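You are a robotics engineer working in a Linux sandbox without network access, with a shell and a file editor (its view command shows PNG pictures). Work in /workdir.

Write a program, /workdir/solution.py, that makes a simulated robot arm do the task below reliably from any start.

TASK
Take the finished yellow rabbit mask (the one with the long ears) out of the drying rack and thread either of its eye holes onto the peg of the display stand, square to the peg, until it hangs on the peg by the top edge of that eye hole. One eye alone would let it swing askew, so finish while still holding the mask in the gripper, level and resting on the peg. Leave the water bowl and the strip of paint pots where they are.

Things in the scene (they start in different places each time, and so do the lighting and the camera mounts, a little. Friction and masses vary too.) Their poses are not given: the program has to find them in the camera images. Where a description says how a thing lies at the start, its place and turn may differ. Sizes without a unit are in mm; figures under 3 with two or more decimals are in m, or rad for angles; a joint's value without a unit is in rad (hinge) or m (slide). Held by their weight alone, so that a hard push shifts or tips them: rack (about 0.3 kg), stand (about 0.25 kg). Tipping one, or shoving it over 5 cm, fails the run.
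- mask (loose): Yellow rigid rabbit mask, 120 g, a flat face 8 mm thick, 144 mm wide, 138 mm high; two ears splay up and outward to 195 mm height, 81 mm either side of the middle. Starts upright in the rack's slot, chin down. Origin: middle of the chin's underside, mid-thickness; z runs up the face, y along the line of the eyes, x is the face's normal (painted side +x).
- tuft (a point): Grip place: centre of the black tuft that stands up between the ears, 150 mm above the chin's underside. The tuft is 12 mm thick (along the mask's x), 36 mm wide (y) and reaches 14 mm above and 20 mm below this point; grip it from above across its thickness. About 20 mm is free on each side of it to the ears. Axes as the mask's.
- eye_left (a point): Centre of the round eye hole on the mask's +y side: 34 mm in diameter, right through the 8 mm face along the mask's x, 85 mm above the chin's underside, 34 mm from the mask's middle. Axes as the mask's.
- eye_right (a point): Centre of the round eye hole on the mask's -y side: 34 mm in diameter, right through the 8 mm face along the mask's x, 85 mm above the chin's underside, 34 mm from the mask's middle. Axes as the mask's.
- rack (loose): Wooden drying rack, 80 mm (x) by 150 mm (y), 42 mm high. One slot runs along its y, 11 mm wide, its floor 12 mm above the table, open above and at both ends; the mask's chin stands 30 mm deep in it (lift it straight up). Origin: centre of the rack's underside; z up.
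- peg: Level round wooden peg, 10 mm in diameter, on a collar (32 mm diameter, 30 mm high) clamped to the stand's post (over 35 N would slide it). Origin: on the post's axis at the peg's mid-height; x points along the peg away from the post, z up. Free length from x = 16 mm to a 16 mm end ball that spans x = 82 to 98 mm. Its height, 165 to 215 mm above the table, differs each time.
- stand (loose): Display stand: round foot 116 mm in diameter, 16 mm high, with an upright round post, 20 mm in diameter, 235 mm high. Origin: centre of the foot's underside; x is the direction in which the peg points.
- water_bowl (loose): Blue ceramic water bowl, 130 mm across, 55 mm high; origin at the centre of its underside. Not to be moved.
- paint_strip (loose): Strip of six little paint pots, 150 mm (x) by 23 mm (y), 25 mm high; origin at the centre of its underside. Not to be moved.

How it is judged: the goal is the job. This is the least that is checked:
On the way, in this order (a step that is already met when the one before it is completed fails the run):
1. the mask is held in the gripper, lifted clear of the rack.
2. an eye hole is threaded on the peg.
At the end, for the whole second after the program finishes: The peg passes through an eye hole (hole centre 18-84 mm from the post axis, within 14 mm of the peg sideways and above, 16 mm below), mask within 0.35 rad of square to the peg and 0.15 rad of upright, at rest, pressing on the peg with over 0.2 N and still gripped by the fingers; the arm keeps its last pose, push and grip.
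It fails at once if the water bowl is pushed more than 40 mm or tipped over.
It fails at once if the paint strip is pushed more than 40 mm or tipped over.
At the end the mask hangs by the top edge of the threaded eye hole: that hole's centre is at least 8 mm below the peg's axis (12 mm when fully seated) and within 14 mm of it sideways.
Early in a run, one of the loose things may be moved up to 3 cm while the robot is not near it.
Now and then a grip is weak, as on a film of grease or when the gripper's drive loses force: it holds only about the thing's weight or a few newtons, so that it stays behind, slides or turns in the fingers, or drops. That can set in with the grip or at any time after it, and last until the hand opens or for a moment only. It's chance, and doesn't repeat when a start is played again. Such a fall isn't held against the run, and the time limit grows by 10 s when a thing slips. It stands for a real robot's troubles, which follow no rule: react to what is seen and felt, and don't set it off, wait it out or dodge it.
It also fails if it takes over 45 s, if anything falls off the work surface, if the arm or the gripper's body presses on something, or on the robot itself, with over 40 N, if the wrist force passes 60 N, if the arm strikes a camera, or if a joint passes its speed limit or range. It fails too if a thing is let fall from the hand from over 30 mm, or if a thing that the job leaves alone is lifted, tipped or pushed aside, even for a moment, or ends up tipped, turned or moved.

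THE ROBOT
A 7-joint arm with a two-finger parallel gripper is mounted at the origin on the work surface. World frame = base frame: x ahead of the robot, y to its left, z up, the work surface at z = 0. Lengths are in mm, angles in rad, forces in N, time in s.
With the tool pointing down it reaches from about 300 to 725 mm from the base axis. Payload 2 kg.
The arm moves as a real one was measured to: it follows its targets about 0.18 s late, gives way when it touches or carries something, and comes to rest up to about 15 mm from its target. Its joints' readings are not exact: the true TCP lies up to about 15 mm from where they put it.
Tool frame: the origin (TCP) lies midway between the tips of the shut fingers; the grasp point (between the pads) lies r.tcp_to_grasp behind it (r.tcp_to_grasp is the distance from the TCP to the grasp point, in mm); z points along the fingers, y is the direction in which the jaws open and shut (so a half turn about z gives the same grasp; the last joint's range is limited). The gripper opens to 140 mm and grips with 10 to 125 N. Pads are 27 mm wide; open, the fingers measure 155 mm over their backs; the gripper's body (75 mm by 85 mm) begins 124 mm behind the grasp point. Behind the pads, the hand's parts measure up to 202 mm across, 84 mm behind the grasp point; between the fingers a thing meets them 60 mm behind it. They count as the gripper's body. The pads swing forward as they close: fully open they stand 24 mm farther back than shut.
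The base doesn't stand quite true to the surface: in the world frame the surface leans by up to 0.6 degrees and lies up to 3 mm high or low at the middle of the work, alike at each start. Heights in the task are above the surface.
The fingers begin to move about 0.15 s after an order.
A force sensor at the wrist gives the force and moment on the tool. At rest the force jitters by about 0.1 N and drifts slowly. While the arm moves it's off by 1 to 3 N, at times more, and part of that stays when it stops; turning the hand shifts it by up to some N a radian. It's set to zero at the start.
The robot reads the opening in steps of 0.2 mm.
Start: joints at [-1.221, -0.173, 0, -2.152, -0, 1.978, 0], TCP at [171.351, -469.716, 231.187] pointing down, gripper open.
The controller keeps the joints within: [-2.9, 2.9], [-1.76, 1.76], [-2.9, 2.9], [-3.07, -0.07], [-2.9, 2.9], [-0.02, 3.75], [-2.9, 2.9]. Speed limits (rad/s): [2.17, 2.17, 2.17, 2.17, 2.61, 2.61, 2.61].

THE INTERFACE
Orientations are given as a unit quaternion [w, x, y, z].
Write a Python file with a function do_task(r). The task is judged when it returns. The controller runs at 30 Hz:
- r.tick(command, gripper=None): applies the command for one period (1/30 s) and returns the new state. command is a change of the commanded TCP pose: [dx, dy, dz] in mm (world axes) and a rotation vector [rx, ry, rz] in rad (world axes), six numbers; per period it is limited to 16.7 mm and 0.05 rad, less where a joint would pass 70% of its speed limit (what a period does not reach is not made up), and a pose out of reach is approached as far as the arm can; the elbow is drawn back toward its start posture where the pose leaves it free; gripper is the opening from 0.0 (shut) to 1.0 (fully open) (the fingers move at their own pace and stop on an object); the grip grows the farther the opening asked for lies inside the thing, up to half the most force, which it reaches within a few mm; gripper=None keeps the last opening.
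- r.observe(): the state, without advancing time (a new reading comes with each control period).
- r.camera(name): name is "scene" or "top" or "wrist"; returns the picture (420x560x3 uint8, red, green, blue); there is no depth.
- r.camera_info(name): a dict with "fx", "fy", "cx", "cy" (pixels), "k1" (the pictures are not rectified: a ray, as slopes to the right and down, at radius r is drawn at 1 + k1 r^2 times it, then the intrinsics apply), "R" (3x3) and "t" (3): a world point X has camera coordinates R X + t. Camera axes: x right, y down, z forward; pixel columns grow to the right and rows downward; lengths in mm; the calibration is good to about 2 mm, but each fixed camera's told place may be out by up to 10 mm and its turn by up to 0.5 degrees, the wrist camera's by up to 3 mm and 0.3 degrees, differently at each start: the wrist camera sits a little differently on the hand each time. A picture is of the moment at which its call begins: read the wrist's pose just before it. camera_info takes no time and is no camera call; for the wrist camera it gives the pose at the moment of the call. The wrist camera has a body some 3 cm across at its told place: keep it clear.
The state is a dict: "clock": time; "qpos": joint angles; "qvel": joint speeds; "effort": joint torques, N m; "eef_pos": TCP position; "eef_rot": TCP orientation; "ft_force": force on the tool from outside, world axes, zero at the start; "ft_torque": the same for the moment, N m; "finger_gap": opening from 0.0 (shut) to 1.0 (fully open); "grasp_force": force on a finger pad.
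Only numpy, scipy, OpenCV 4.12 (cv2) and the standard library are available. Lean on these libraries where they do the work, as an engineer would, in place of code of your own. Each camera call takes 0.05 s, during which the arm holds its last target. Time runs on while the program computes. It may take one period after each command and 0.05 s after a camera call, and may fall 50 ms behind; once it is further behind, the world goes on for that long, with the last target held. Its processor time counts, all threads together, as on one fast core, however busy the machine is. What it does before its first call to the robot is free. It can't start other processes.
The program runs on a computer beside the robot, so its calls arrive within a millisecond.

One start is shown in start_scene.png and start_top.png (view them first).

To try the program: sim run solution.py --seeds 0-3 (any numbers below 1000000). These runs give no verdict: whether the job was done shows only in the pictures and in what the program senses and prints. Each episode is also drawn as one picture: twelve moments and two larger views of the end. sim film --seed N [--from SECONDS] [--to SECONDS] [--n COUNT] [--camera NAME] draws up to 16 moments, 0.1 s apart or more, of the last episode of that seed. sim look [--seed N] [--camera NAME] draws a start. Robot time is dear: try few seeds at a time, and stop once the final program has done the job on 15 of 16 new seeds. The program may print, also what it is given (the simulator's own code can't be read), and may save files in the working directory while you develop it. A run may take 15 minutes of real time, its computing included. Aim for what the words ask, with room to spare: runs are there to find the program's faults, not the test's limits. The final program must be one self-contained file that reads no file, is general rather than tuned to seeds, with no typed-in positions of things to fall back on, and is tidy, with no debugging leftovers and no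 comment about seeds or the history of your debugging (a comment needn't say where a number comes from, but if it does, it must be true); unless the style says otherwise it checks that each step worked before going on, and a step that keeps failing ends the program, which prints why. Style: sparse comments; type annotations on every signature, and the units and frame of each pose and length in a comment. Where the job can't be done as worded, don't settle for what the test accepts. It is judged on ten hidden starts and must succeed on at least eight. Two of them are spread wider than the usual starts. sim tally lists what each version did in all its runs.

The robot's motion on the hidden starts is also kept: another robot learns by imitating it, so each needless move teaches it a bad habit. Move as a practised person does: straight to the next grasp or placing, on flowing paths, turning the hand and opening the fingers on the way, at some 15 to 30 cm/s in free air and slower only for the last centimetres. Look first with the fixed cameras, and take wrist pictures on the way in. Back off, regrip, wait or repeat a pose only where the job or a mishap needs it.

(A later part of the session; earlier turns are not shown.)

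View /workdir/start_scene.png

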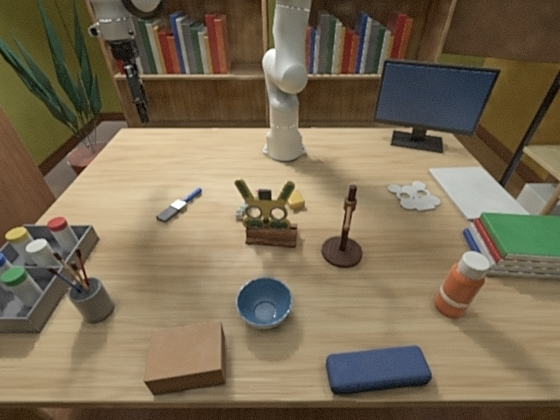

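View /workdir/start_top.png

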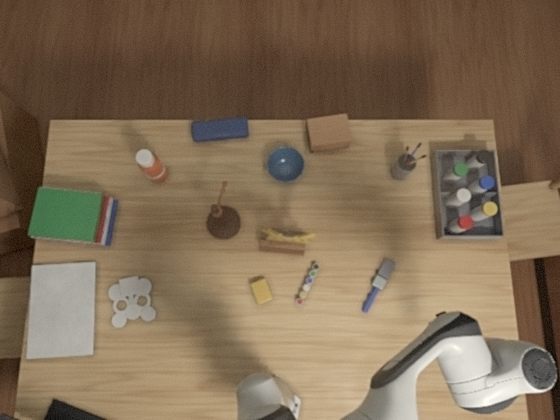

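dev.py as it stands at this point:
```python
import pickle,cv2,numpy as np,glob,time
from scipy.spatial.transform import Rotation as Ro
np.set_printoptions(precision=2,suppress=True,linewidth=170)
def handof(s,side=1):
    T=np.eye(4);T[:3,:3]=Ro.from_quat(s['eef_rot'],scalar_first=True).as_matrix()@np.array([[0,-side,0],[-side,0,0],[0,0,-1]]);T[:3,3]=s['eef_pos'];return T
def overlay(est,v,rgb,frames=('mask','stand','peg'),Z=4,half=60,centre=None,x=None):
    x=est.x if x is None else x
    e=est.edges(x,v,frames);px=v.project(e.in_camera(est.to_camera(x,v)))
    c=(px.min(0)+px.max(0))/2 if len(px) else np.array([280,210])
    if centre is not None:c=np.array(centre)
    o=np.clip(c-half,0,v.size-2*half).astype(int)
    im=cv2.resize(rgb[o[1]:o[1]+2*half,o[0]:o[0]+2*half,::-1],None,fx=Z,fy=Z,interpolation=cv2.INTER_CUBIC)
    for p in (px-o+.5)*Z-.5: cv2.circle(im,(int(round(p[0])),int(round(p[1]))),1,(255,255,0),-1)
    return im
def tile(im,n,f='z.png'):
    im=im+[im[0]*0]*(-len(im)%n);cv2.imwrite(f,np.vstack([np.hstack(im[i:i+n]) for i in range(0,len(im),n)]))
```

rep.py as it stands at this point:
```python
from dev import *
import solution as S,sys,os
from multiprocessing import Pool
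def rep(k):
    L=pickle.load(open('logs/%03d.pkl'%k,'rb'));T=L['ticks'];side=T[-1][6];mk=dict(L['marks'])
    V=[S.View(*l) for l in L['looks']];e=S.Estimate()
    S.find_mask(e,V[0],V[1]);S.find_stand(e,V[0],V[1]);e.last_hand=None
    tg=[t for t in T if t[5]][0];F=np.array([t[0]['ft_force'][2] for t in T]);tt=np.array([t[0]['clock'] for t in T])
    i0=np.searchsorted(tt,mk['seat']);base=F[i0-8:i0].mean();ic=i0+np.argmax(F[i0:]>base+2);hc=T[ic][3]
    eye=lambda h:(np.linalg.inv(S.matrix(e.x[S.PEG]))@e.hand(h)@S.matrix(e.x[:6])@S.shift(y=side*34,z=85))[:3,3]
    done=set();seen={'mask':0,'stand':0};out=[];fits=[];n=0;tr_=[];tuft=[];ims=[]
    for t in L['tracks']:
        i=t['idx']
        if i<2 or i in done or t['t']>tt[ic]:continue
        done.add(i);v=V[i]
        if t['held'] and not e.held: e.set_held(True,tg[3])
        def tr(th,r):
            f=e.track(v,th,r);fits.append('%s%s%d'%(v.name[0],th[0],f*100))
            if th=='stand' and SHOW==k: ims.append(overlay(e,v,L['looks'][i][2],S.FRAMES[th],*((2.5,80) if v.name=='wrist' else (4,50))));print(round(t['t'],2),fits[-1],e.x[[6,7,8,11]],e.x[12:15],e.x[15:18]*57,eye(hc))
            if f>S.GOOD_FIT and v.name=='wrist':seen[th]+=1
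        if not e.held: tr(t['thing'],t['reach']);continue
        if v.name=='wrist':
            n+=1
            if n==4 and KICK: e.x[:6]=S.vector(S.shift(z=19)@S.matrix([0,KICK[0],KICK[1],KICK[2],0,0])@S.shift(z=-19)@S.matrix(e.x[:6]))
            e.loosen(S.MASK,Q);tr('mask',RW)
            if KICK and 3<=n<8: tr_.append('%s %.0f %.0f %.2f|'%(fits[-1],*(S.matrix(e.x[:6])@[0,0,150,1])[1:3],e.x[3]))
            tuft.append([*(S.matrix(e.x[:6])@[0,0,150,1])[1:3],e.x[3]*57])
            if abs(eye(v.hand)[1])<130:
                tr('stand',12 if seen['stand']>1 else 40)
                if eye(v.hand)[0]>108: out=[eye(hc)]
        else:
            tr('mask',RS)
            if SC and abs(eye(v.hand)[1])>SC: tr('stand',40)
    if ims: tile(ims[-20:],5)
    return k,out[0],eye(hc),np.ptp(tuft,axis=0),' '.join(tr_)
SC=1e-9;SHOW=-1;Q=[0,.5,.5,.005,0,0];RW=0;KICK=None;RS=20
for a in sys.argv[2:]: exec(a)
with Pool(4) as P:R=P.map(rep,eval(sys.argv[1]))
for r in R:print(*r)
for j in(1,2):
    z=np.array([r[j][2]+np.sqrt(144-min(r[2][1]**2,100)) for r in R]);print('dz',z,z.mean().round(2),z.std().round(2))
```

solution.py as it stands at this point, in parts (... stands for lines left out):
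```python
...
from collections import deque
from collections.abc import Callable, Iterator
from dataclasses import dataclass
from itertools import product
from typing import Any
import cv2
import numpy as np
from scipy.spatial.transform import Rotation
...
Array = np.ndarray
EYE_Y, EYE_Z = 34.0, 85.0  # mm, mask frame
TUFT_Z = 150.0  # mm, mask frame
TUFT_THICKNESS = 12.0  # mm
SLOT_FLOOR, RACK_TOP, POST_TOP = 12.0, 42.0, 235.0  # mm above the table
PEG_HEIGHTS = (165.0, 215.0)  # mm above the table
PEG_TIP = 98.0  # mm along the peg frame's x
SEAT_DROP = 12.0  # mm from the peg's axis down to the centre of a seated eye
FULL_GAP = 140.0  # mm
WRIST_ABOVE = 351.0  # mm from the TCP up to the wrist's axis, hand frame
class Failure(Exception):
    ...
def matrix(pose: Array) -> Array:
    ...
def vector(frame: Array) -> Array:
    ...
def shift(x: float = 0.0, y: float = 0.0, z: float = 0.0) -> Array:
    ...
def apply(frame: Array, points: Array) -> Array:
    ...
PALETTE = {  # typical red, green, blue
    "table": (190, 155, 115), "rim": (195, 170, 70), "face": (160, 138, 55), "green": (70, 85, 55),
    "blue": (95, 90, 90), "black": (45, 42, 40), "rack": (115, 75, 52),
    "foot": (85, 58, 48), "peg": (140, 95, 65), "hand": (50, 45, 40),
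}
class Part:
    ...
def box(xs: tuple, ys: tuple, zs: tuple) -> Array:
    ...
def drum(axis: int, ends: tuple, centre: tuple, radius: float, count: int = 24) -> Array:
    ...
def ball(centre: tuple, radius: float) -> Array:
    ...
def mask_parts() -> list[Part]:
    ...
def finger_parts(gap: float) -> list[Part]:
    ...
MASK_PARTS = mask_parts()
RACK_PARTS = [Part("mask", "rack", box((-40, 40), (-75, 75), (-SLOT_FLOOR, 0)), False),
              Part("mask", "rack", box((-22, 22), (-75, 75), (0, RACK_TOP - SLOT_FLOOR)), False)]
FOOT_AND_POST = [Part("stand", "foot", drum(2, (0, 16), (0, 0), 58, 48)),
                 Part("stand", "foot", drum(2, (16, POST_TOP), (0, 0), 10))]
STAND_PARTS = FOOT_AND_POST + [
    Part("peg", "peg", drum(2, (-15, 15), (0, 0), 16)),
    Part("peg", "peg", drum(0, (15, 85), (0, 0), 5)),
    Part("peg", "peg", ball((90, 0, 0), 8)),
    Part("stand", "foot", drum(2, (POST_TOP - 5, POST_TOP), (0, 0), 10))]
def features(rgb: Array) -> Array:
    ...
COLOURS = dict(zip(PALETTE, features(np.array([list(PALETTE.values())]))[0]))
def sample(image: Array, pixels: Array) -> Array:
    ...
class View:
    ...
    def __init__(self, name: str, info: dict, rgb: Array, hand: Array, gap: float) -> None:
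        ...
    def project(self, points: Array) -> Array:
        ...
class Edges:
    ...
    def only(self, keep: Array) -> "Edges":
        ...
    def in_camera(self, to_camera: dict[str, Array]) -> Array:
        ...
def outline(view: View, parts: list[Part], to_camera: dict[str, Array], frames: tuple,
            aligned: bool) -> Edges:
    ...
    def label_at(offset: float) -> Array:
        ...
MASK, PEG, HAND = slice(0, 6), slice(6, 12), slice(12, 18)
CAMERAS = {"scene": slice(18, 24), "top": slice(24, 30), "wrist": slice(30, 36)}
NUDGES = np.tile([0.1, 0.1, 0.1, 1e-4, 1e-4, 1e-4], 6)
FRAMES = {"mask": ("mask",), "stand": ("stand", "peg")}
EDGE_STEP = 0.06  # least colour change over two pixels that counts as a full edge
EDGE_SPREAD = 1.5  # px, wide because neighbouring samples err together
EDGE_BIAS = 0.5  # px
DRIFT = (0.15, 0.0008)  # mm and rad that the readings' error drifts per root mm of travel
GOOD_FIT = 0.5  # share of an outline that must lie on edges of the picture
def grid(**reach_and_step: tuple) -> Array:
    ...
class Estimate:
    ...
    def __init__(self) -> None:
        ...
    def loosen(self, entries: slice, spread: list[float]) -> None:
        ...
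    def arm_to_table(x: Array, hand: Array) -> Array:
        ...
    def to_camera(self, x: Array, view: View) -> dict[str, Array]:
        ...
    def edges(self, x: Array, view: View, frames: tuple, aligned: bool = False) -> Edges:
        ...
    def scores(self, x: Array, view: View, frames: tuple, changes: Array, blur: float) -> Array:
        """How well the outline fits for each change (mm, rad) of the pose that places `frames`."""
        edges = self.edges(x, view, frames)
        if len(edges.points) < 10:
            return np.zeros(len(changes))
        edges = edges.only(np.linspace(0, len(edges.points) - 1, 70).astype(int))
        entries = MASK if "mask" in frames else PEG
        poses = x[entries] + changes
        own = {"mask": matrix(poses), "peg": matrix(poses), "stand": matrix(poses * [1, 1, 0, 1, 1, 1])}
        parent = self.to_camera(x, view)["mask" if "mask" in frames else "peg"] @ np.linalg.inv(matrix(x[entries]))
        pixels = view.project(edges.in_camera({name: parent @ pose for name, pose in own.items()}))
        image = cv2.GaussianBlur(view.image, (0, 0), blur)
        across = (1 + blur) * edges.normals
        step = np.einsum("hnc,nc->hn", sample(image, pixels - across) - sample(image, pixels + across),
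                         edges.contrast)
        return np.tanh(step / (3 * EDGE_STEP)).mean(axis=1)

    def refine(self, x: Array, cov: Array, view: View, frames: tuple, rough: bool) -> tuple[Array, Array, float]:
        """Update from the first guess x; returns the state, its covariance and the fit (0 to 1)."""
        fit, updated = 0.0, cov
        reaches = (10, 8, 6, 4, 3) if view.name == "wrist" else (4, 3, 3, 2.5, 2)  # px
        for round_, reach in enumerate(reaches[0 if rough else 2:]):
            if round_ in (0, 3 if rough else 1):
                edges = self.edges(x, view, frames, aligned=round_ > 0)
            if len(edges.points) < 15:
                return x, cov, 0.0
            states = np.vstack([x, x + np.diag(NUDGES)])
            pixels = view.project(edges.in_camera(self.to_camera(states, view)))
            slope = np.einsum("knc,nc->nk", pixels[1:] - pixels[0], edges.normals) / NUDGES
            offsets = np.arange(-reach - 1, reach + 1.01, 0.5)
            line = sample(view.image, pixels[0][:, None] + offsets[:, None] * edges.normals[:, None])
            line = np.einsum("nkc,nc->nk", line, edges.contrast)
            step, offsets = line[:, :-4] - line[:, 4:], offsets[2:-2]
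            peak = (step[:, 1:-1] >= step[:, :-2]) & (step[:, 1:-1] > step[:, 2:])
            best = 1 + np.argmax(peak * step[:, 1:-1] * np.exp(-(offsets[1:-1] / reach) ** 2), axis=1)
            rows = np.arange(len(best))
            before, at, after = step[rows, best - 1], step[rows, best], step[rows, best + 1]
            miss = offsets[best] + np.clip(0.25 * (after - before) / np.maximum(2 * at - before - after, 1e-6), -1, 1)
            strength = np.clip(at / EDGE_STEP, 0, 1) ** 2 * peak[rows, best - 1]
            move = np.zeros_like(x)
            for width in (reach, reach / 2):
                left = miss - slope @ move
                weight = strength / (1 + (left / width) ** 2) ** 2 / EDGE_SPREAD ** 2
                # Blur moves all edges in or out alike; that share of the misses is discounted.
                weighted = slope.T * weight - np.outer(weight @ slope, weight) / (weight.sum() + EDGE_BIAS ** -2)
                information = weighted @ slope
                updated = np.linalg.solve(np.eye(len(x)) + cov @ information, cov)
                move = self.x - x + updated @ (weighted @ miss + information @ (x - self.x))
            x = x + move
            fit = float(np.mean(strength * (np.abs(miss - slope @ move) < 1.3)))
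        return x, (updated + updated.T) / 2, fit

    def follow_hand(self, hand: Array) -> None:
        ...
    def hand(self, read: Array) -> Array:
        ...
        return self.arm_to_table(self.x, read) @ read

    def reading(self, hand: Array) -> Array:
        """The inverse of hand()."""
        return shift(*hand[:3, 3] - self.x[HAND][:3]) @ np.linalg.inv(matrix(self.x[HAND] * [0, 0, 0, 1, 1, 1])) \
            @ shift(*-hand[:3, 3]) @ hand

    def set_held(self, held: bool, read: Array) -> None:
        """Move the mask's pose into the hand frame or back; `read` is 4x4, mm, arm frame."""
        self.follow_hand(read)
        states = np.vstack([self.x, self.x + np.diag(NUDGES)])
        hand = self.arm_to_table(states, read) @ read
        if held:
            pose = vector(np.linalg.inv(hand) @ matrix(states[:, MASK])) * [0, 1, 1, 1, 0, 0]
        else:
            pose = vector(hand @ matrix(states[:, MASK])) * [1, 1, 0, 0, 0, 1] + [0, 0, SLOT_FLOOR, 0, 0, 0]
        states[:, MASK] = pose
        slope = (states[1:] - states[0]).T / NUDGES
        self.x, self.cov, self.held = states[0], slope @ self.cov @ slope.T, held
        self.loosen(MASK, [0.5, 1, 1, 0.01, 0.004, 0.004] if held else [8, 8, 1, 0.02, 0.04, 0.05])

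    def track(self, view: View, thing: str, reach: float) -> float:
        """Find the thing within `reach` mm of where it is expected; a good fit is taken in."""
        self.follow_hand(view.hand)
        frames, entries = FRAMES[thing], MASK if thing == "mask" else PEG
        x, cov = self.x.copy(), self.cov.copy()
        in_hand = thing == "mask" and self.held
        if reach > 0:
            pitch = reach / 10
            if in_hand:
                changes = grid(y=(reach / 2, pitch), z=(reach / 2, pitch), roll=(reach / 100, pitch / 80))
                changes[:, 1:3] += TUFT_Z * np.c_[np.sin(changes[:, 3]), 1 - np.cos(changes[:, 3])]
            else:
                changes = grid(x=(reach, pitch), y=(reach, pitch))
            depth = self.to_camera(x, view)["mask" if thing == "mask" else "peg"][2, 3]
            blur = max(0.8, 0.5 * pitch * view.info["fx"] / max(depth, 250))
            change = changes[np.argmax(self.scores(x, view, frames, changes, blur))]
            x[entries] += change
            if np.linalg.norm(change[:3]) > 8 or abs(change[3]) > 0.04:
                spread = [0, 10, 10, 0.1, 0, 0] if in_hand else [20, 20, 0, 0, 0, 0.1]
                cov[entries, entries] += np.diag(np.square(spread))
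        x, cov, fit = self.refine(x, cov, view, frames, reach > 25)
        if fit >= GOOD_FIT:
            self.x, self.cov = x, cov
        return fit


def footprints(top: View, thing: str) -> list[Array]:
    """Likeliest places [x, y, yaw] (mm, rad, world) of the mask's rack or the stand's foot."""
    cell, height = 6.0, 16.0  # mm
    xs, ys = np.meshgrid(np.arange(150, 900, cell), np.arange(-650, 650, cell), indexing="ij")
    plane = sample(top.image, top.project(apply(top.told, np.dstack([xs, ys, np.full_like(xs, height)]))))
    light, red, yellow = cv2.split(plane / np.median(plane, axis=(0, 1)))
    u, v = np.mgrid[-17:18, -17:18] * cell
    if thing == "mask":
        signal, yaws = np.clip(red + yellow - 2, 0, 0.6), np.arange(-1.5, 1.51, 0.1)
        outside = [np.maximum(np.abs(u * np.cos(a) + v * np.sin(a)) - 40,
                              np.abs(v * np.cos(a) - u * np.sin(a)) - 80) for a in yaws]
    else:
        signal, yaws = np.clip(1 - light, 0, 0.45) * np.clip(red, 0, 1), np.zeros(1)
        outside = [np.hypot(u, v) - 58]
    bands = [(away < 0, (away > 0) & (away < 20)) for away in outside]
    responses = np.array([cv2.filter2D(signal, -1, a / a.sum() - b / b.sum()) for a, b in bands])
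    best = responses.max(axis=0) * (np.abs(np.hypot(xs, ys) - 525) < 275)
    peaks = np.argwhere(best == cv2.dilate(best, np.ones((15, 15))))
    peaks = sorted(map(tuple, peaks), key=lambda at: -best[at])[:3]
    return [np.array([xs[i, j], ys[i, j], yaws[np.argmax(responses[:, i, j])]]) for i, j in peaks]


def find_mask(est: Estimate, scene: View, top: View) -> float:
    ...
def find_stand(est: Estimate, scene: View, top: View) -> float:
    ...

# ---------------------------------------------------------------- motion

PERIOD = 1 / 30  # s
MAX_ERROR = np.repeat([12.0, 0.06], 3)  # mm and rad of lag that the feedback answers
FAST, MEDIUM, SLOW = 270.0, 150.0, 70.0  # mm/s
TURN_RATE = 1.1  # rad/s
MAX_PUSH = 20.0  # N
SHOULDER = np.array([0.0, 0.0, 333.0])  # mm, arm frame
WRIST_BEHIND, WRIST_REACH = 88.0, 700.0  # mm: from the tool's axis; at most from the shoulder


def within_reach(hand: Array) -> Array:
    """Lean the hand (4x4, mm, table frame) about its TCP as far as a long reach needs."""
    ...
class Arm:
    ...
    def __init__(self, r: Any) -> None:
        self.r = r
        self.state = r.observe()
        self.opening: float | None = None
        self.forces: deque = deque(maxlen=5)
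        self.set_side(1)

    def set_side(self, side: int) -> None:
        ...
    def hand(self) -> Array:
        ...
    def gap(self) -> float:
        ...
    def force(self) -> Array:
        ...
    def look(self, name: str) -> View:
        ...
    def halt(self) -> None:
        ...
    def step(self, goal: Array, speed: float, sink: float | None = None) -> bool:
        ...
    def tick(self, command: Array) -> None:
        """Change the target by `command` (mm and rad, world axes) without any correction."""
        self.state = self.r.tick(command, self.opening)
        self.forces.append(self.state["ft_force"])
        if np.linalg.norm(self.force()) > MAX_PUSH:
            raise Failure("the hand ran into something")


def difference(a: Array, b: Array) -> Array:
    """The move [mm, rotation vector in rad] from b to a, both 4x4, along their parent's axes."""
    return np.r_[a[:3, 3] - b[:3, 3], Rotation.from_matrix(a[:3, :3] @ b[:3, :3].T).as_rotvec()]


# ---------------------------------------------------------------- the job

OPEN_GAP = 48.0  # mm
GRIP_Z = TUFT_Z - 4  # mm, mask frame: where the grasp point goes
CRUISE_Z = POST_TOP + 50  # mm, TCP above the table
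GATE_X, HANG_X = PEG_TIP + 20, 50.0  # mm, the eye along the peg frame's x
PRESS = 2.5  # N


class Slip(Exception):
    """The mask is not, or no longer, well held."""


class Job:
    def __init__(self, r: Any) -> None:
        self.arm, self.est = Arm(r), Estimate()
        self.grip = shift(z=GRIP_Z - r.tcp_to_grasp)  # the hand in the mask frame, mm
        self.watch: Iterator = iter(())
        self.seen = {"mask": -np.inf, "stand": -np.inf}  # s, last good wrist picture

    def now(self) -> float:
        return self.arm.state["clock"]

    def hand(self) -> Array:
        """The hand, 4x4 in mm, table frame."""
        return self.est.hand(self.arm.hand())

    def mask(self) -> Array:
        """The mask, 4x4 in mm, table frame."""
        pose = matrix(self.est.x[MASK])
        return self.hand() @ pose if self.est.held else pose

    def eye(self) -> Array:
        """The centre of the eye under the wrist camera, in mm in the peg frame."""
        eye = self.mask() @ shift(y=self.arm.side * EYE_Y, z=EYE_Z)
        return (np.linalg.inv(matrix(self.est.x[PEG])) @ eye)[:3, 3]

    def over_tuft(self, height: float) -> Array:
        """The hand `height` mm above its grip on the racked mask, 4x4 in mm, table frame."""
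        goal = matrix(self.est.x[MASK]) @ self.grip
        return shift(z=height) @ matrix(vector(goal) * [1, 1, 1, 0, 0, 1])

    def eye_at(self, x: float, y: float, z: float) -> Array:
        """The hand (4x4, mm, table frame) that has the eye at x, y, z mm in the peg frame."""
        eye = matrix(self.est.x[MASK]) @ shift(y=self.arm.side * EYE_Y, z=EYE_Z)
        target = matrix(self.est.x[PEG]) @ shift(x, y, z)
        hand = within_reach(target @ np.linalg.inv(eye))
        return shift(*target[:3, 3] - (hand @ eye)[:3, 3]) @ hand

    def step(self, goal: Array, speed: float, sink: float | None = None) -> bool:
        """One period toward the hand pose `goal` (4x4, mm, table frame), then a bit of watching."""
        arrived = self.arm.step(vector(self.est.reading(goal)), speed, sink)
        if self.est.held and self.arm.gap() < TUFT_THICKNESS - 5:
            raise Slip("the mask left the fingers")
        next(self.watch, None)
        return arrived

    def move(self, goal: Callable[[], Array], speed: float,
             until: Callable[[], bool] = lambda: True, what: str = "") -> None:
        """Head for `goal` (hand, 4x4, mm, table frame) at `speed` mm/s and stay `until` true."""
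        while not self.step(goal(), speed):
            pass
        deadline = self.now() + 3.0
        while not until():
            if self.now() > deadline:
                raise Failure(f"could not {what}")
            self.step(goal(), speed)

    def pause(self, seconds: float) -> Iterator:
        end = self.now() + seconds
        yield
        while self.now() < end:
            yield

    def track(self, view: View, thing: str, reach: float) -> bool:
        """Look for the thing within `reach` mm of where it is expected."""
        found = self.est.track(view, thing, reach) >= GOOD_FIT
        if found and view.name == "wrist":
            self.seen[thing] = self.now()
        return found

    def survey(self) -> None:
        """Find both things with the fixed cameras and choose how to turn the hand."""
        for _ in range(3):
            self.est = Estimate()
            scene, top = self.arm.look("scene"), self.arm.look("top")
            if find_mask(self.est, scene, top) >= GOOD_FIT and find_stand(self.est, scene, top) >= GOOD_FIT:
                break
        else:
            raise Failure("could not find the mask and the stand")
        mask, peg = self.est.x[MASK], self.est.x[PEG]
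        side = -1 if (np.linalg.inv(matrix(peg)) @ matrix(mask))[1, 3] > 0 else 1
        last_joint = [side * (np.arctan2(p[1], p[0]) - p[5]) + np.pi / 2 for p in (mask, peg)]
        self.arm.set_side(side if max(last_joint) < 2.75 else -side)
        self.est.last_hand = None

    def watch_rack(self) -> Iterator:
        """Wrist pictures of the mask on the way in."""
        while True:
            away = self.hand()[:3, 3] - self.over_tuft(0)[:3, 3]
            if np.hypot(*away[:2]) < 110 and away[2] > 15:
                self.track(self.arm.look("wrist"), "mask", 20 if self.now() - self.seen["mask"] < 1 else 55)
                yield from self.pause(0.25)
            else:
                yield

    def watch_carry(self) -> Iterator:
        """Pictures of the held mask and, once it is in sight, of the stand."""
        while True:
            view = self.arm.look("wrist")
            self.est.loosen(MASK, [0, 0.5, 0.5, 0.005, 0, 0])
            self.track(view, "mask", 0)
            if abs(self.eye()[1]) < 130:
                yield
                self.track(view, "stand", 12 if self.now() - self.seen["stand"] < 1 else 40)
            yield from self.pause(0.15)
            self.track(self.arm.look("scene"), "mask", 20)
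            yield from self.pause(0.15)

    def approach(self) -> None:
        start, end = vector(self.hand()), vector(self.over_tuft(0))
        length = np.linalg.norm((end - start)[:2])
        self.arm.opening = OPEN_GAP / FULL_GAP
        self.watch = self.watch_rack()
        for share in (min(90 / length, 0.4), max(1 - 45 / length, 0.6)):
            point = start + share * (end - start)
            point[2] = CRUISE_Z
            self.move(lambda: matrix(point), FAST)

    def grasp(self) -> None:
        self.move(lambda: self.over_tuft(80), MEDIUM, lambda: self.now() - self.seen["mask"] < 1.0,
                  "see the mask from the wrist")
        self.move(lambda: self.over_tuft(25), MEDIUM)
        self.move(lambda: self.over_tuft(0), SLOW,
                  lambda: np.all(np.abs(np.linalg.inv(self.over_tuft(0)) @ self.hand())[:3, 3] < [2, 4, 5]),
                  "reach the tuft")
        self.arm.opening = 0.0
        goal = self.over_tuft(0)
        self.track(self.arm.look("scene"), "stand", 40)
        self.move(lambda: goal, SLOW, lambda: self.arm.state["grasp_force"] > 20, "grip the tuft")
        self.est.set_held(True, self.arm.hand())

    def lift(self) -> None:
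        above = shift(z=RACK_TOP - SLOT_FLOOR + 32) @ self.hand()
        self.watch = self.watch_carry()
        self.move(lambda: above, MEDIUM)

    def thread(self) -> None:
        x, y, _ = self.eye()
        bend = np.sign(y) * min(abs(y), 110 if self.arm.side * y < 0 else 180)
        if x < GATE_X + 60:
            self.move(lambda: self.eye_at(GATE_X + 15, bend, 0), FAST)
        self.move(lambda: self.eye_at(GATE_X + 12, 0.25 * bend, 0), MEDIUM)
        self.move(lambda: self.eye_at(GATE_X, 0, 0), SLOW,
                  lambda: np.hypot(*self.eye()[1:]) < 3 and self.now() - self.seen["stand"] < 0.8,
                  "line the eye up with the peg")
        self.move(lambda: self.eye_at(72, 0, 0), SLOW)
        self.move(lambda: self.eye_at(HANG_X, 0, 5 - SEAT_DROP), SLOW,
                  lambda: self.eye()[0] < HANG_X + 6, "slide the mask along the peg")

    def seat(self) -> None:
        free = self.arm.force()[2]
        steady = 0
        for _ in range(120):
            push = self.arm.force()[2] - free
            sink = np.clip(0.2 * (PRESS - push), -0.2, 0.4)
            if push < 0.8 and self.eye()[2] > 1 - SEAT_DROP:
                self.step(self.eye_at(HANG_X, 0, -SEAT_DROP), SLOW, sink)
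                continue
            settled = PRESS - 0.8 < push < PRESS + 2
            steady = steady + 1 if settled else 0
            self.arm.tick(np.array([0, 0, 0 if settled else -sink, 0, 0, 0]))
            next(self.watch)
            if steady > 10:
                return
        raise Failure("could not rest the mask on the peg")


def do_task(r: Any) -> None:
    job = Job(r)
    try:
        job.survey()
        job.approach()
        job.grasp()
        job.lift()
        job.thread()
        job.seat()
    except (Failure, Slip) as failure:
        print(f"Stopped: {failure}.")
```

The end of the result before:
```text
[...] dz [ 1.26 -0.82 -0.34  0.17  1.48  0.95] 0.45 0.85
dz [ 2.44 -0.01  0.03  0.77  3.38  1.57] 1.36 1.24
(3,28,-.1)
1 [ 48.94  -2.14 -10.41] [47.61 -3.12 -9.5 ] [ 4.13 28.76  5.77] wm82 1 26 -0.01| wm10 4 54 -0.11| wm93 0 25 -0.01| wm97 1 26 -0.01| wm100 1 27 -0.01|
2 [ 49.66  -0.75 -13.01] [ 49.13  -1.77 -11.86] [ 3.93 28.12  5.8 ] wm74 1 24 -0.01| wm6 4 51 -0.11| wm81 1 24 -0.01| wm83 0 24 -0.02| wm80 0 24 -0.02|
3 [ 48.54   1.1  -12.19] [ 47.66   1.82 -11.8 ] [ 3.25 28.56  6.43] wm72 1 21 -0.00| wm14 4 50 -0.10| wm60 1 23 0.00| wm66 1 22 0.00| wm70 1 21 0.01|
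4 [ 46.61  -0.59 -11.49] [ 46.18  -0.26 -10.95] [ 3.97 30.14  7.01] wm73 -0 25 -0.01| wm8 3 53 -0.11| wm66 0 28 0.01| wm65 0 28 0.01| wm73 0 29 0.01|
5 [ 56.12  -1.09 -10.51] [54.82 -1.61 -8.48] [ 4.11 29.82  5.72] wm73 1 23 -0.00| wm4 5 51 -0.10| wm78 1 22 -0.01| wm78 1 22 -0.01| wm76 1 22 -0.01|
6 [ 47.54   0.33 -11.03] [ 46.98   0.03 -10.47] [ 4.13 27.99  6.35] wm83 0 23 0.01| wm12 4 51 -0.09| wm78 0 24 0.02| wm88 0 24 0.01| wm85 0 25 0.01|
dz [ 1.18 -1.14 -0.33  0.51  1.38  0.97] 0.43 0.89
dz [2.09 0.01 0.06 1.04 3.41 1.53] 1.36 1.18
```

```bash
cd /workdir; cat > t4.py <<'E'
from dev import *
import solution as S
rows=[]
for f in sorted(glob.glob('d/s*.pkl')):
    d=pickle.load(open(f,'rb'))
    sc,tp=[S.View(n,*d[n],handof(d['s']),140) for n in('scene','top')]
    e=S.Estimate();a=S.find_mask(e,sc,tp);b=S.find_stand(e,sc,tp)
    P=S.matrix(e.x[6:12]);side=-1 if (np.linalg.inv(P)@S.matrix(e.x[:6]))[1,3]>0 else 1
    print(f,'%.2f %.2f'%(a,b),e.x[[0,1,5]],e.x[[6,7,8,11]],side,(np.linalg.inv(P)@S.matrix(e.x[:6]))[:2,3].round(),[round(side*(np.arctan2(p[1],p[0])-p[5])+1.57,2) for p in(e.x[:6],e.x[6:12])])
    tip=S.apply(P,np.array([[130,0,0]]))[0]
    if tip[0]>620 and abs(tip[1])>225:
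        ims=[]
        for v in(sc,tp):
            T=e.to_camera(e.x,v)['peg'];im=cv2.resize(d[v.name][1][...,::-1],None,fx=3,fy=3,interpolation=cv2.INTER_CUBIC)
            for z in(-85,-e.x[8]):
                pts=S.apply(T,np.array([[134,side*40,z],[134,-side*110,z]]));px=(v.project(pts)*3).astype(int);cv2.line(im,px[0],px[1],(0,0,255) if z==-85 else (255,0,0),2)
            c=np.clip(px[0]-200,0,[1680-400,1260-400]);ims.append(im[c[1]:c[1]+400,c[0]:c[0]+400])
        rows+=ims
tile(rows,4)
E
python3 t4.py
```

View /workdir/z.png

```text
d/s00.pkl 0.73 0.87 [507.92 298.47   0.11] [ 491.34 -142.64  160.56    0.18] -1 [ 95. 431.] [np.float64(1.14), np.float64(2.03)]
d/s01.pkl 0.74 0.86 [ 466.46 -208.93   -0.01] [531.73 353.14 204.9   -0.06] 1 [ -31. -565.] [np.float64(1.15), np.float64(2.22)]
d/s02.pkl 0.75 0.88 [494.63 282.34  -0.23] [ 596.33 -147.37  199.65   -0.36] -1 [-245.  367.] [np.float64(0.82), np.float64(1.46)]
d/s03.pkl 0.77 0.82 [ 497.59 -169.74   -0.05] [528.49 217.06 193.94  -0.24] 1 [  63. -383.] [np.float64(1.29), np.float64(2.2)]
d/s04.pkl 0.89 0.84 [ 514.33 -256.46   -0.47] [589.01 235.43 210.87  -0.35] 1 [ 100. -487.] [np.float64(1.58), np.float64(2.3)]
d/s05.pkl 0.76 0.88 [603.98 229.53  -0.61] [ 545.94 -155.45  206.29   -0.25] -1 [-38. 387.] [np.float64(0.59), np.float64(1.6)]
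d/s06.pkl 0.78 0.87 [444.95 260.84  -0.01] [ 503.   -100.87  216.64   -0.11] -1 [-98. 353.] [np.float64(1.03), np.float64(1.66)]
d/s07.pkl 0.88 0.73 [ 378.4  -227.34   -0.1 ] [512.53 345.01 191.06   0.18] 1 [-234. -539.] [np.float64(1.13), np.float64(1.98)]
d/s08.pkl 0.87 0.78 [479.58 306.16   0.63] [ 429.81 -113.23  176.68   -0.09] -1 [ 11. 422.] [np.float64(1.63), np.float64(1.74)]
d/s09.pkl 0.78 0.90 [423.35 -45.96   0.12] [479.4  158.3  208.09   0.34] 1 [-121. -174.] [np.float64(1.34), np.float64(1.55)]
d/s10.pkl 0.77 0.95 [641.18 266.68  -0.37] [ 405.21 -256.36  204.52    0.28] -1 [371. 438.] [np.float64(0.8), np.float64(2.41)]
d/s11.pkl 0.89 0.83 [367.2  299.09  -0.37] [430.6  -62.95 180.2   -0.28] -1 [-162.  330.] [np.float64(0.52), np.float64(1.43)]
d/s12.pkl 0.73 0.83 [ 392.43 -266.35   -0.08] [581.28 245.01 188.35  -0.38] 1 [  14. -545.] [np.float64(1.05), np.float64(2.35)]
d/s13.pkl 0.70 0.88 [ 480.66 -282.33   -0.41] [393.15 333.9  179.88  -0.31] 1 [ 271. -560.] [np.float64(1.44), np.float64(2.58)]
d/s14.pkl 0.63 0.92 [ 560.34 -264.93    0.52] [590.07 125.83 201.72   0.2 ] 1 [-106. -377.] [np.float64(0.61), np.float64(1.58)]
d/s15.pkl 0.86 0.87 [459.69 154.64  -0.67] [ 488.75 -266.52  211.07   -0.12] -1 [-80. 414.] [np.float64(0.58), np.float64(1.95)]
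d/s16.pkl 0.79 0.91 [481.95 193.43  -0.05] [ 487.38 -207.57  215.05    0.11] -1 [ 38. 399.] [np.float64(1.14), np.float64(2.08)]
d/s17.pkl 0.81 0.95 [ 589.81 -185.99    0.46] [533.57 174.07 198.82   0.3 ] 1 [ -54. -360.] [np.float64(0.8), np.float64(1.58)]
d/s18.pkl 0.78 0.83 [ 460.11 -147.94   -0.6 ] [542.73 288.35 211.46   0.06] 1 [-108. -431.] [np.float64(1.86), np.float64(2.0)]
d/s19.pkl 0.76 0.79 [448.6  -67.04   0.09] [469.36 178.86 196.13   0.05] 1 [ -33. -244.] [np.float64(1.33), np.float64(1.88)]
d/s20.pkl 0.80 0.80 [452.27 131.24  -0.33] [ 449.74 -264.43  172.97   -0.34] -1 [-130.  374.] [np.float64(0.96), np.float64(1.76)]
d/s21.pkl 0.79 0.74 [ 541.09 -337.16    0.16] [409.7  208.57 180.21   0.4 ] 1 [ -92. -554.] [np.float64(0.85), np.float64(1.64)]
d/s22.pkl 0.68 0.91 [ 455.47 -239.61   -0.34] [488.76 214.99 181.37   0.28] 1 [-156. -428.] [np.float64(1.43), np.float64(1.71)]
d/s23.pkl 0.81 0.82 [435.4  223.37  -0.05] [ 489.51 -122.18  187.     -0.22] -1 [-129.  325.] [np.float64(1.05), np.float64(1.59)]
```

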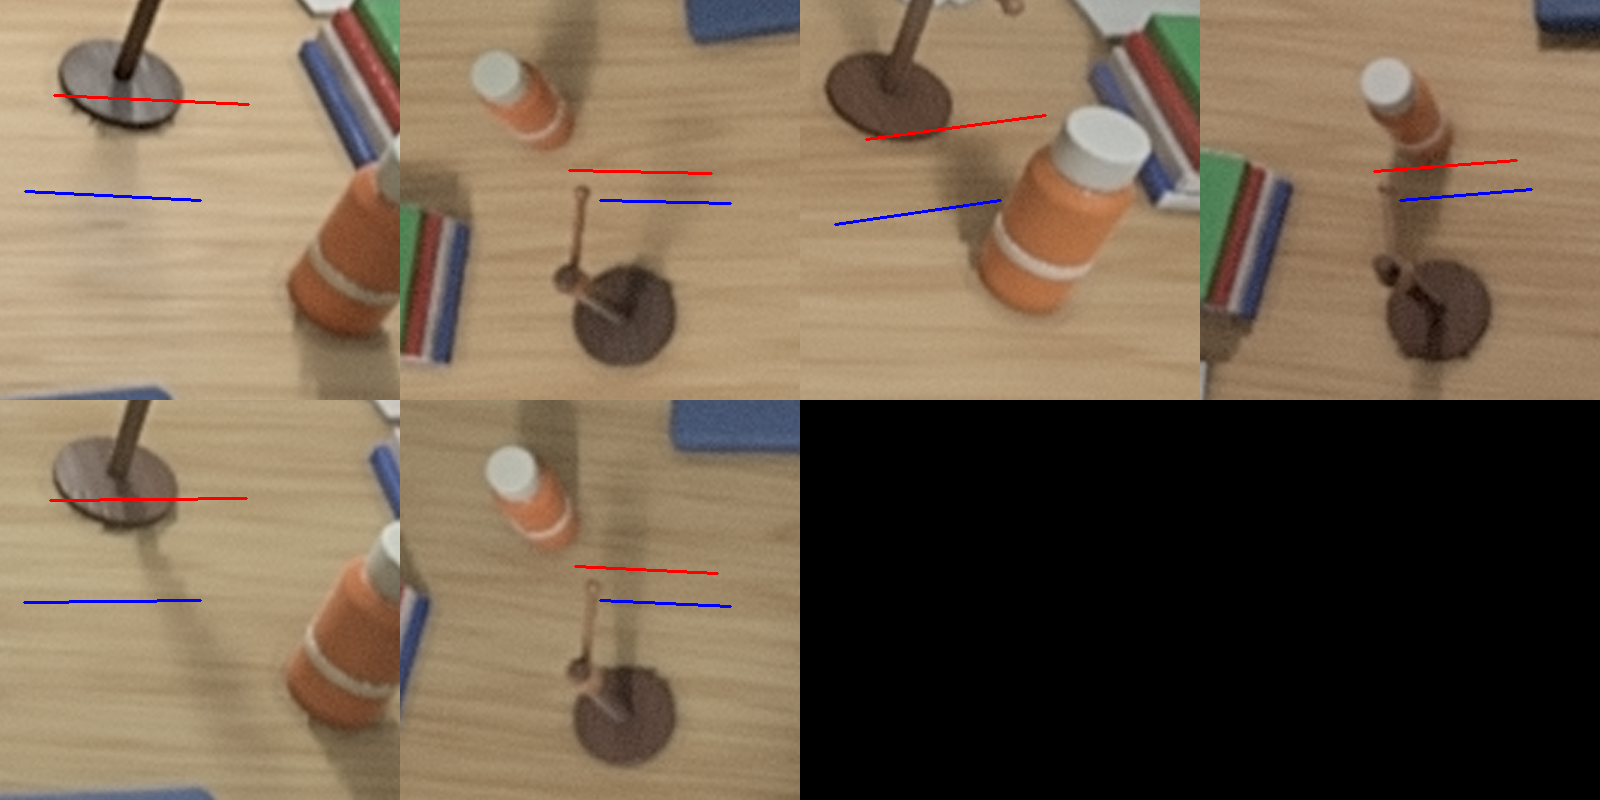

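```bash
cd /workdir; python3 - <<'E'
s=open('solution.py').read()
a=s.index('    def track(self, view: View, thing: str, reach: float) -> float');b=s.index('def footprints')
s=s[:a]+'''    def track(self, view: View, thing: str, reach: float) -> float:
        """Find the thing within `reach` mm of where it is expected; a good fit is taken in."""
        self.follow_hand(view.hand)
        frames, entries = FRAMES[thing], MASK if thing == "mask" else PEG
        x, cov = self.x.copy(), self.cov.copy()
        in_hand, rough = thing == "mask" and self.held, reach > 25
        if reach > 0:
            cell = reach / 10
            if in_hand:
                changes = grid(y=(0.4 * reach, cell), z=(0.8 * reach, cell), roll=(reach / 90, cell / 70))
                changes[:, 1:3] += TUFT_Z * np.c_[np.sin(changes[:, 3]), 1 - np.cos(changes[:, 3])]
            else:
                changes = grid(x=(reach, cell), y=(reach, cell))
            depth = self.to_camera(x, view)[frames[-1]][2, 3]
            blur = max(0.8, 0.5 * cell * view.info["fx"] / max(depth, 250))
            change = changes[np.argmax(self.scores(x, view, frames, changes, blur))]
            x[entries] += change
            if np.linalg.norm(change[:3]) > 8 or abs(change[3]) > 0.06:
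                spread = [0, 10, 10, 0.1, 0, 0] if in_hand else [20, 20, 0, 0, 0, 0.1]
                cov[entries, entries] += np.diag(np.square(spread))
        if rough and thing == "stand" and view.name == "wrist":
            changes = grid(z=(18, 3), yaw=(0.3, 0.03))
            x[PEG] += changes[np.argmax(self.scores(x, view, ("peg",), changes, 1.5))]
            cov[PEG, PEG] += np.diag(np.square([0, 0, 6, 0, 0, 0.08]))
        x, cov, fit = self.refine(x, cov, view, frames, rough)
        if fit >= GOOD_FIT:
            self.x, self.cov = x, cov
        return fit


'''+s[b:]
s=s.replace('''        if len(edges.points) < 10:
            return np.zeros(len(changes))
''','''        nearness = -1e-4 * np.linalg.norm(changes * [1, 1, 1, 100, 100, 100], axis=1)
        if len(edges.points) < 25:
            return nearness
''').replace("return np.tanh(step / (3 * EDGE_STEP)).mean(axis=1)","return np.tanh(step / (3 * EDGE_STEP)).mean(axis=1) + nearness")
s=s.replace("if len(edges.points) < 15:","if len(edges.points) < 25:")
s=s.replace('''        self.forces.append(self.state["ft_force"])
        if np.linalg.norm(self.force()) > MAX_PUSH:''','''        self.forces.append(self.state["ft_force"])
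        self.force_zero += 0.03 * (self.force() - self.force_zero)
        if np.linalg.norm(self.force() - self.force_zero) > MAX_PUSH:''').replace('''        self.set_side(1)
''','''        self.force_zero = np.zeros(3)  # N, follows the sensor's shift as the hand turns
        self.set_side(1)
''').replace("MAX_PUSH = 20.0","MAX_PUSH = 16.0")
a=s.index('OPEN_GAP = 48.0')
s=s[:a]+'''OPEN_GAP = 48.0  # mm
GRIP_Z = TUFT_Z - 4  # mm, mask frame: where the grasp point goes
FIRM = 25.0  # N on a pad
CRUISE_Z = POST_TOP + 50  # mm, TCP above the table
GATE_X, HANG_X = PEG_TIP + 18, 50.0  # mm, the eye along the peg frame's x
PRESS = 3.0  # N
ATTEMPTS = 4


class Slip(Exception):
    """The mask is not, or no longer, well held."""


class Job:
    """The steps of the task. `watch` takes and digests pictures, a little in each period."""

    def __init__(self, r: Any) -> None:
        self.arm, self.est = Arm(r), Estimate()
        self.grip = shift(z=GRIP_Z - r.tcp_to_grasp)  # the hand in the mask frame, mm
        self.watch: Iterator = iter(())
        self.seen = {"mask": -np.inf, "stand": -np.inf}  # s, last good picture from close by
        self.racked = np.eye(4)  # the mask as it stood when gripped, mm, table frame
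        self.gripped = np.eye(4)  # the mask as it was first held, mm, hand frame

    def now(self) -> float:
        return self.arm.state["clock"]

    def sees(self, thing: str) -> bool:
        return self.now() - self.seen[thing] < 1.0

    def hand(self) -> Array:
        """The hand, 4x4 in mm, table frame."""
        return self.est.hand(self.arm.hand())

    def mask(self) -> Array:
        """The mask, 4x4 in mm, table frame."""
        pose = matrix(self.est.x[MASK])
        return self.hand() @ pose if self.est.held else pose

    def eye(self) -> Array:
        """The pose of the eye under the wrist camera, in mm and rad in the peg frame."""
        eye = self.mask() @ shift(y=self.arm.side * EYE_Y, z=EYE_Z)
        return vector(np.linalg.inv(matrix(self.est.x[PEG])) @ eye)

    def has_slid(self) -> bool:
        """Whether the tuft has shifted or turned in the fingers since it was gripped."""
        tuft = shift(z=TUFT_Z)
        moved = vector(np.linalg.inv(self.gripped @ tuft) @ matrix(self.est.x[MASK]) @ tuft)
        return bool(np.linalg.norm(moved[:3]) > 8 or abs(moved[3]) > 0.08)

    def over_tuft(self, height: float) -> Array:
        """The hand `height` mm above its grip on the racked mask, 4x4 in mm, table frame."""
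        pose = self.est.x[MASK].copy()
        pose[4] = np.clip(pose[4], -0.03, 0.03)  # the fingers will right a mask that leans
        return shift(z=height) @ matrix(vector(matrix(pose) @ self.grip) * [1, 1, 1, 0, 0, 1])

    def eye_at(self, x: float, y: float, z: float, held: Array | None = None) -> Array:
        """The hand (4x4, mm, table frame) that has the eye at x, y, z mm in the peg frame.

        `held` is the mask's pose in the hand frame, by default as last seen.
        """
        eye = matrix(self.est.x[MASK] if held is None else held) @ shift(y=self.arm.side * EYE_Y, z=EYE_Z)
        target = matrix(self.est.x[PEG]) @ shift(x, y, z)
        hand = within_reach(target @ np.linalg.inv(eye))
        return shift(*target[:3, 3] - (hand @ eye)[:3, 3]) @ hand

    def attend(self) -> None:
        """What is done in every period besides moving."""
        if self.est.held and self.arm.gap() < TUFT_THICKNESS / 2:
            raise Slip("the mask left the fingers")
        next(self.watch, None)

    def step(self, goal: Array, speed: float, sink: float | None = None) -> bool:
        """One period toward the hand pose `goal` (4x4, mm, table frame) at `speed` mm/s."""
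        arrived = self.arm.step(vector(self.est.reading(goal)), speed, sink)
        self.attend()
        return arrived

    def move(self, goal: Callable[[], Array], speed: float,
             until: Callable[[], bool] = lambda: True, what: str = "") -> None:
        """Head for `goal` (hand, 4x4, mm, table frame) at `speed` mm/s and stay `until` true."""
        while not self.step(goal(), speed):
            pass
        deadline = self.now() + 4.0
        while not until():
            if self.now() > deadline:
                raise Failure(f"could not {what}")
            self.step(goal(), speed)

    def pause(self, seconds: float) -> Iterator:
        end = self.now() + seconds
        yield
        while self.now() < end:
            yield

    def track(self, view: View, thing: str, reach: float) -> bool:
        """Look for the thing within `reach` mm of where it is expected."""
        found = self.est.track(view, thing, reach) >= GOOD_FIT
        if found and (view.name == "wrist" or (thing == "mask" and self.est.held)):
            self.seen[thing] = self.now()
        return found

    def watch_rack(self) -> Iterator:
        """Wrist pictures of the mask on the way in."""
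        while True:
            away = self.hand()[:3, 3] - self.over_tuft(0)[:3, 3]
            if np.hypot(*away[:2]) < 110 and (away[2] > 25 or not self.sees("mask")):
                self.track(self.arm.look("wrist"), "mask", 20 if self.sees("mask") else 55)
                yield from self.pause(0.25)
            else:
                yield

    def watch_carry(self) -> Iterator:
        """Wrist and scene pictures in turn, of the held mask and of the stand."""
        close_looks = 0
        while True:
            view = self.arm.look("wrist")
            self.est.loosen(MASK, [0, 2, 2, 0.015, 0, 0])
            in_place = self.track(view, "mask", 0)
            if abs(self.eye()[1]) < 125:
                yield
                close_looks += self.track(view, "stand", 12 if close_looks > 1 and self.sees("stand") else 40)
            yield from self.pause(0.2 if in_place else 0)
            view = self.arm.look("scene")
            self.track(view, "mask", 12 if in_place else 40)
            yield
            if abs(self.eye()[1]) > 100:
                self.track(view, "stand", 40)
            yield from self.pause(0.15)

    def survey(self) -> None:
        """Find both things with the fixed cameras and choose how to turn the hand."""
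        for _ in range(ATTEMPTS):
            self.est = Estimate()
            scene, top = self.arm.look("scene"), self.arm.look("top")
            if find_mask(self.est, scene, top) >= GOOD_FIT and find_stand(self.est, scene, top) >= GOOD_FIT:
                break
        else:
            raise Failure("could not find the mask and the stand")
        mask, peg = self.est.x[MASK], self.est.x[PEG]
        # The camera should lead on the way to the peg, if the last joint's range allows it.
        side = -1 if (np.linalg.inv(matrix(peg)) @ matrix(mask))[1, 3] > 0 else 1
        last_joint = [side * (np.arctan2(p[1], p[0]) - p[5]) + np.pi / 2 for p in (mask, peg)]
        self.arm.set_side(side if max(last_joint) < 2.75 else -side)
        self.est.last_hand = None

    def approach(self) -> None:
        """Cross over to the rack above the post's height, turning the hand on the way."""
        start, end = vector(self.hand()), vector(self.over_tuft(0))
        length = np.linalg.norm((end - start)[:2])
        self.arm.opening = OPEN_GAP / FULL_GAP
        self.watch = self.watch_rack()
        for share in (min(90 / length, 0.4), max(1 - 45 / length, 0.6)):
            point = start + share * (end - start)
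            point[2] = CRUISE_Z
            self.move(lambda: matrix(point), FAST)
        self.move(lambda: self.over_tuft(80), MEDIUM, lambda: self.sees("mask"), "see the mask from the wrist")
        self.move(lambda: self.over_tuft(25), MEDIUM)

    def grasp(self) -> None:
        def placed() -> bool:
            return bool(np.all(np.abs(np.linalg.inv(self.over_tuft(0)) @ self.hand())[:3, 3] < [2.5, 4, 5]))

        self.move(lambda: self.over_tuft(0), SLOW, placed, "reach the tuft")
        self.watch = iter(())
        self.arm.opening = 0.0
        self.racked = matrix(self.est.x[MASK] * [1, 1, 1, 0, 0, 1])
        goal, deadline = self.over_tuft(0), self.now() + 0.9
        while self.arm.state["grasp_force"] < FIRM and self.now() < deadline:
            self.step(goal, SLOW)
        if self.arm.state["grasp_force"] < FIRM or abs(self.arm.gap() - TUFT_THICKNESS) > 4:
            raise Slip("the fingers did not close firmly on the tuft")
        self.est.set_held(True, self.arm.hand())
        self.gripped = matrix(self.est.x[MASK])

    def lift(self) -> None:
        """Straight up out of the slot."""
        above = shift(z=RACK_TOP - SLOT_FLOOR + 35) @ self.hand()
        self.watch = self.watch_carry()
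        self.move(lambda: above, MEDIUM)

    def thread(self) -> None:
        """Round the peg's end and along it, coming down as the ball is left behind."""
        x, y = self.eye()[:2]
        bend = np.sign(y) * min(abs(y), 110 if self.arm.side * y < 0 else 180)
        self.move(lambda: self.eye_at(max(GATE_X + 18, 0.3 * x), bend, 0), FAST)
        self.move(lambda: self.eye_at(GATE_X + 16, 0.2 * bend, 0), MEDIUM)
        self.move(lambda: self.eye_at(GATE_X + 10, 0, 0), SLOW)
        self.move(lambda: self.eye_at(GATE_X, 0, 0), SLOW / 3,
                  lambda: np.hypot(*self.eye()[1:3]) < 3 and self.sees("stand") and self.sees("mask"),
                  "line the eye up with the peg")
        held = self.est.x[MASK].copy()  # should it slide now, the peg catches it
        self.move(lambda: self.eye_at(70, 0, 0, held), SLOW)
        self.move(lambda: self.eye_at(HANG_X, 0, 5 - SEAT_DROP, held), SLOW)

    def seat(self) -> None:
        """Sink until the peg bears the mask; from the first touch on, only the height changes."""
        free = self.arm.force()[2]
        steady, touched = 0, False
        for _ in range(150):
            push = self.arm.force()[2] - free
            sink = np.clip(0.2 * (PRESS - push), -0.2, 0.45)
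            touched = touched or (push > 1.0 and self.eye()[2] < 5 - SEAT_DROP) or self.eye()[2] < -SEAT_DROP
            if not touched:
                self.step(self.eye_at(HANG_X, 0, -SEAT_DROP), SLOW, sink)
                continue
            settled = PRESS - 0.7 < push < PRESS + 2.5
            steady = steady + 1 if settled else 0
            self.arm.tick(np.array([0, 0, 0 if settled else -sink, 0, 0, 0]))
            self.attend()
            if steady > 8:
                return
        raise Failure("could not rest the mask on the peg")

    def let_go(self) -> None:
        """Open the fingers and look for the mask in the rack again."""
        self.arm.halt()
        self.arm.opening = OPEN_GAP / FULL_GAP
        self.est.set_racked(self.racked)
        self.seen["mask"], self.watch = -np.inf, iter(())
        here = self.est.hand(matrix(self.arm.marker))
        self.move(lambda: here, SLOW, lambda: self.arm.gap() > OPEN_GAP - 5, "open the fingers")
        self.watch = self.watch_rack()
        self.move(lambda: here, SLOW, lambda: self.sees("mask"), "find the mask upright in the rack")
        height = (self.hand() - self.over_tuft(0))[2, 3]
        self.move(lambda: self.over_tuft(height), MEDIUM)


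def do_task(r: Any) -> None:
    job = Job(r)
    try:
        job.survey()
        job.approach()
        for _ in range(ATTEMPTS):
            try:
                job.grasp()
                job.lift()
                job.thread()
                job.seat()
                return
            except Slip as slip:
                print(f"Slip: {slip}.")
                job.let_go()
        raise Failure("the grip kept failing")
    except Failure as failure:
        print(f"Stopped: {failure}.")
'''
a=s.index('    def set_held');b=s.index('    def track(self, view: View, thing: str, reach: float) -> float')
s=s[:a]+'''    def set_held(self, read: Array) -> None:
        """Take the mask's pose into the hand frame, flat between the pads; `read` as in hand()."""
        self.follow_hand(read)
        states = np.vstack([self.x, self.x + np.diag(NUDGES)])
        hand = self.arm_to_table(states, read) @ read
        states[:, MASK] = vector(np.linalg.inv(hand) @ matrix(states[:, MASK])) * [0, 1, 1, 1, 0, 0]
        slope = (states[1:] - states[0]).T / NUDGES
        self.x, self.cov, self.held = states[0], slope @ self.cov @ slope.T, True
        self.loosen(MASK, [0.5, 1, 1, 0.01, 0.004, 0.004])

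    def set_racked(self, mask: Array) -> None:
        """Expect the mask in the rack, near the pose `mask` (4x4, mm, table frame)."""
        self.x[MASK], self.held = vector(mask), False
        self.cov[MASK, :] = self.cov[:, MASK] = 0
        self.loosen(MASK, [6, 8, 1, 0.02, 0.06, 0.05])

'''+s[b:]
s=s.replace("set_held(True, ","set_held(")
open('solution.py','w').write(s)
s=open('rep.py').read().replace("set_held(True,","set_held(").replace("Q=[0,.5,.5,.005,0,0]","Q=[0,2,2,.015,0,0];PK=(0,0)").replace("SC=1e-9","SC=100").replace("RS=20","RS=12")
s=s.replace("                tr('stand',12 if","                if not seen['stand']: e.x[8]+=PK[0];e.x[11]+=PK[1]\n                tr('stand',12 if").replace("<130:","<125:")
open('rep.py','w').write(s)
s=open('hook.py').read().replace("j.eye(),","j.eye()[:4],")
open('hook.py','w').write(s)
E
export OMP_NUM_THREADS=1; for k in "(0,0)" "(14,.1)" "(-14,-.2)"; do python3 rep.py "range(7)" PK=$k; done
```

```text
0 [ 47.52  -2.22 -14.03] [ 47.3   -3.5  -12.56] [0.88 2.74 1.17] 
1 [ 48.75  -2.23 -11.51] [47.62 -3.11 -9.8 ] [1.05 4.64 0.35] 
2 [ 49.6   -0.78 -12.63] [ 49.08  -1.7  -11.86] [0.6  1.53 0.89] 
3 [ 48.5    1.4  -14.44] [ 47.87   1.91 -14.17] [0.59 4.94 0.83] 
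4 [ 46.65  -0.67 -11.26] [ 46.13  -0.27 -10.58] [1.6  4.75 2.04] 
5 [ 55.45  -1.25 -13.12] [ 54.59  -1.67 -10.24] [0.66 4.06 0.68] 
6 [47.58  0.21 -9.9 ] [46.87 -0.07 -9.51] [0.92 2.43 0.77] 
dz [-2.56  0.08 -0.75 -2.59  0.74 -1.24  2.1 ] -0.6 1.59
dz [-1.08  1.79  0.02 -2.32  1.42  1.64  2.49] 0.56 1.62
0 [ 47.41  -2.18 -14.16] [ 47.28  -3.51 -12.65] [0.88 2.7  1.19] 
1 [ 48.35  -2.14 -11.95] [47.51 -3.11 -9.71] [1.08 4.52 0.38] 
2 [ 49.28  -0.85 -13.32] [ 49.02  -1.72 -12.  ] [0.6  1.56 0.9 ] 
3 [ 48.49   1.45 -14.74] [ 47.88   1.92 -14.39] [0.6  4.94 0.82] 
4 [ 46.66  -0.66 -11.12] [ 46.14  -0.25 -10.68] [1.6  4.75 2.04] 
5 [ 55.51  -1.23 -13.27] [ 54.6   -1.81 -10.59] [0.66 3.69 0.68] 
6 [47.57  0.28 -9.99] [46.9  -0.05 -9.58] [0.91 2.39 0.77] 
dz [-2.69 -0.36 -1.44 -2.9   0.87 -1.41  2.01] -0.84 1.67
dz [-1.18  1.88 -0.12 -2.55  1.31  1.27  2.42] 0.43 1.66
0 [ 47.51  -2.2  -13.95] [ 47.31  -3.47 -12.49] [0.89 2.76 1.15] 
1 [47.26 -0.01  7.83] [46.51 -1.88  7.89] [1.09 4.59 0.35] 
2 [ 49.69  -0.73 -12.12] [ 49.08  -1.66 -11.55] [0.6  1.55 0.87] 
3 [ 48.86   1.24 -13.6 ] [ 47.91   1.95 -14.32] [0.61 5.15 0.84] 
4 [ 46.62  -0.7  -11.02] [ 46.1   -0.27 -10.44] [1.59 4.75 2.04] 
5 [ 55.01  -1.25 -13.53] [ 54.39  -1.73 -10.54] [0.66 4.09 0.68] 
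6 [47.56  0.19 -9.82] [46.89 -0.07 -9.46] [0.93 2.49 0.77] 
dz [-2.46 19.68 -0.23 -1.75  0.97 -1.65  2.18] 2.39 7.22
dz [-1.   19.75  0.33 -2.48  1.56  1.34  2.54] 3.15 6.95
```

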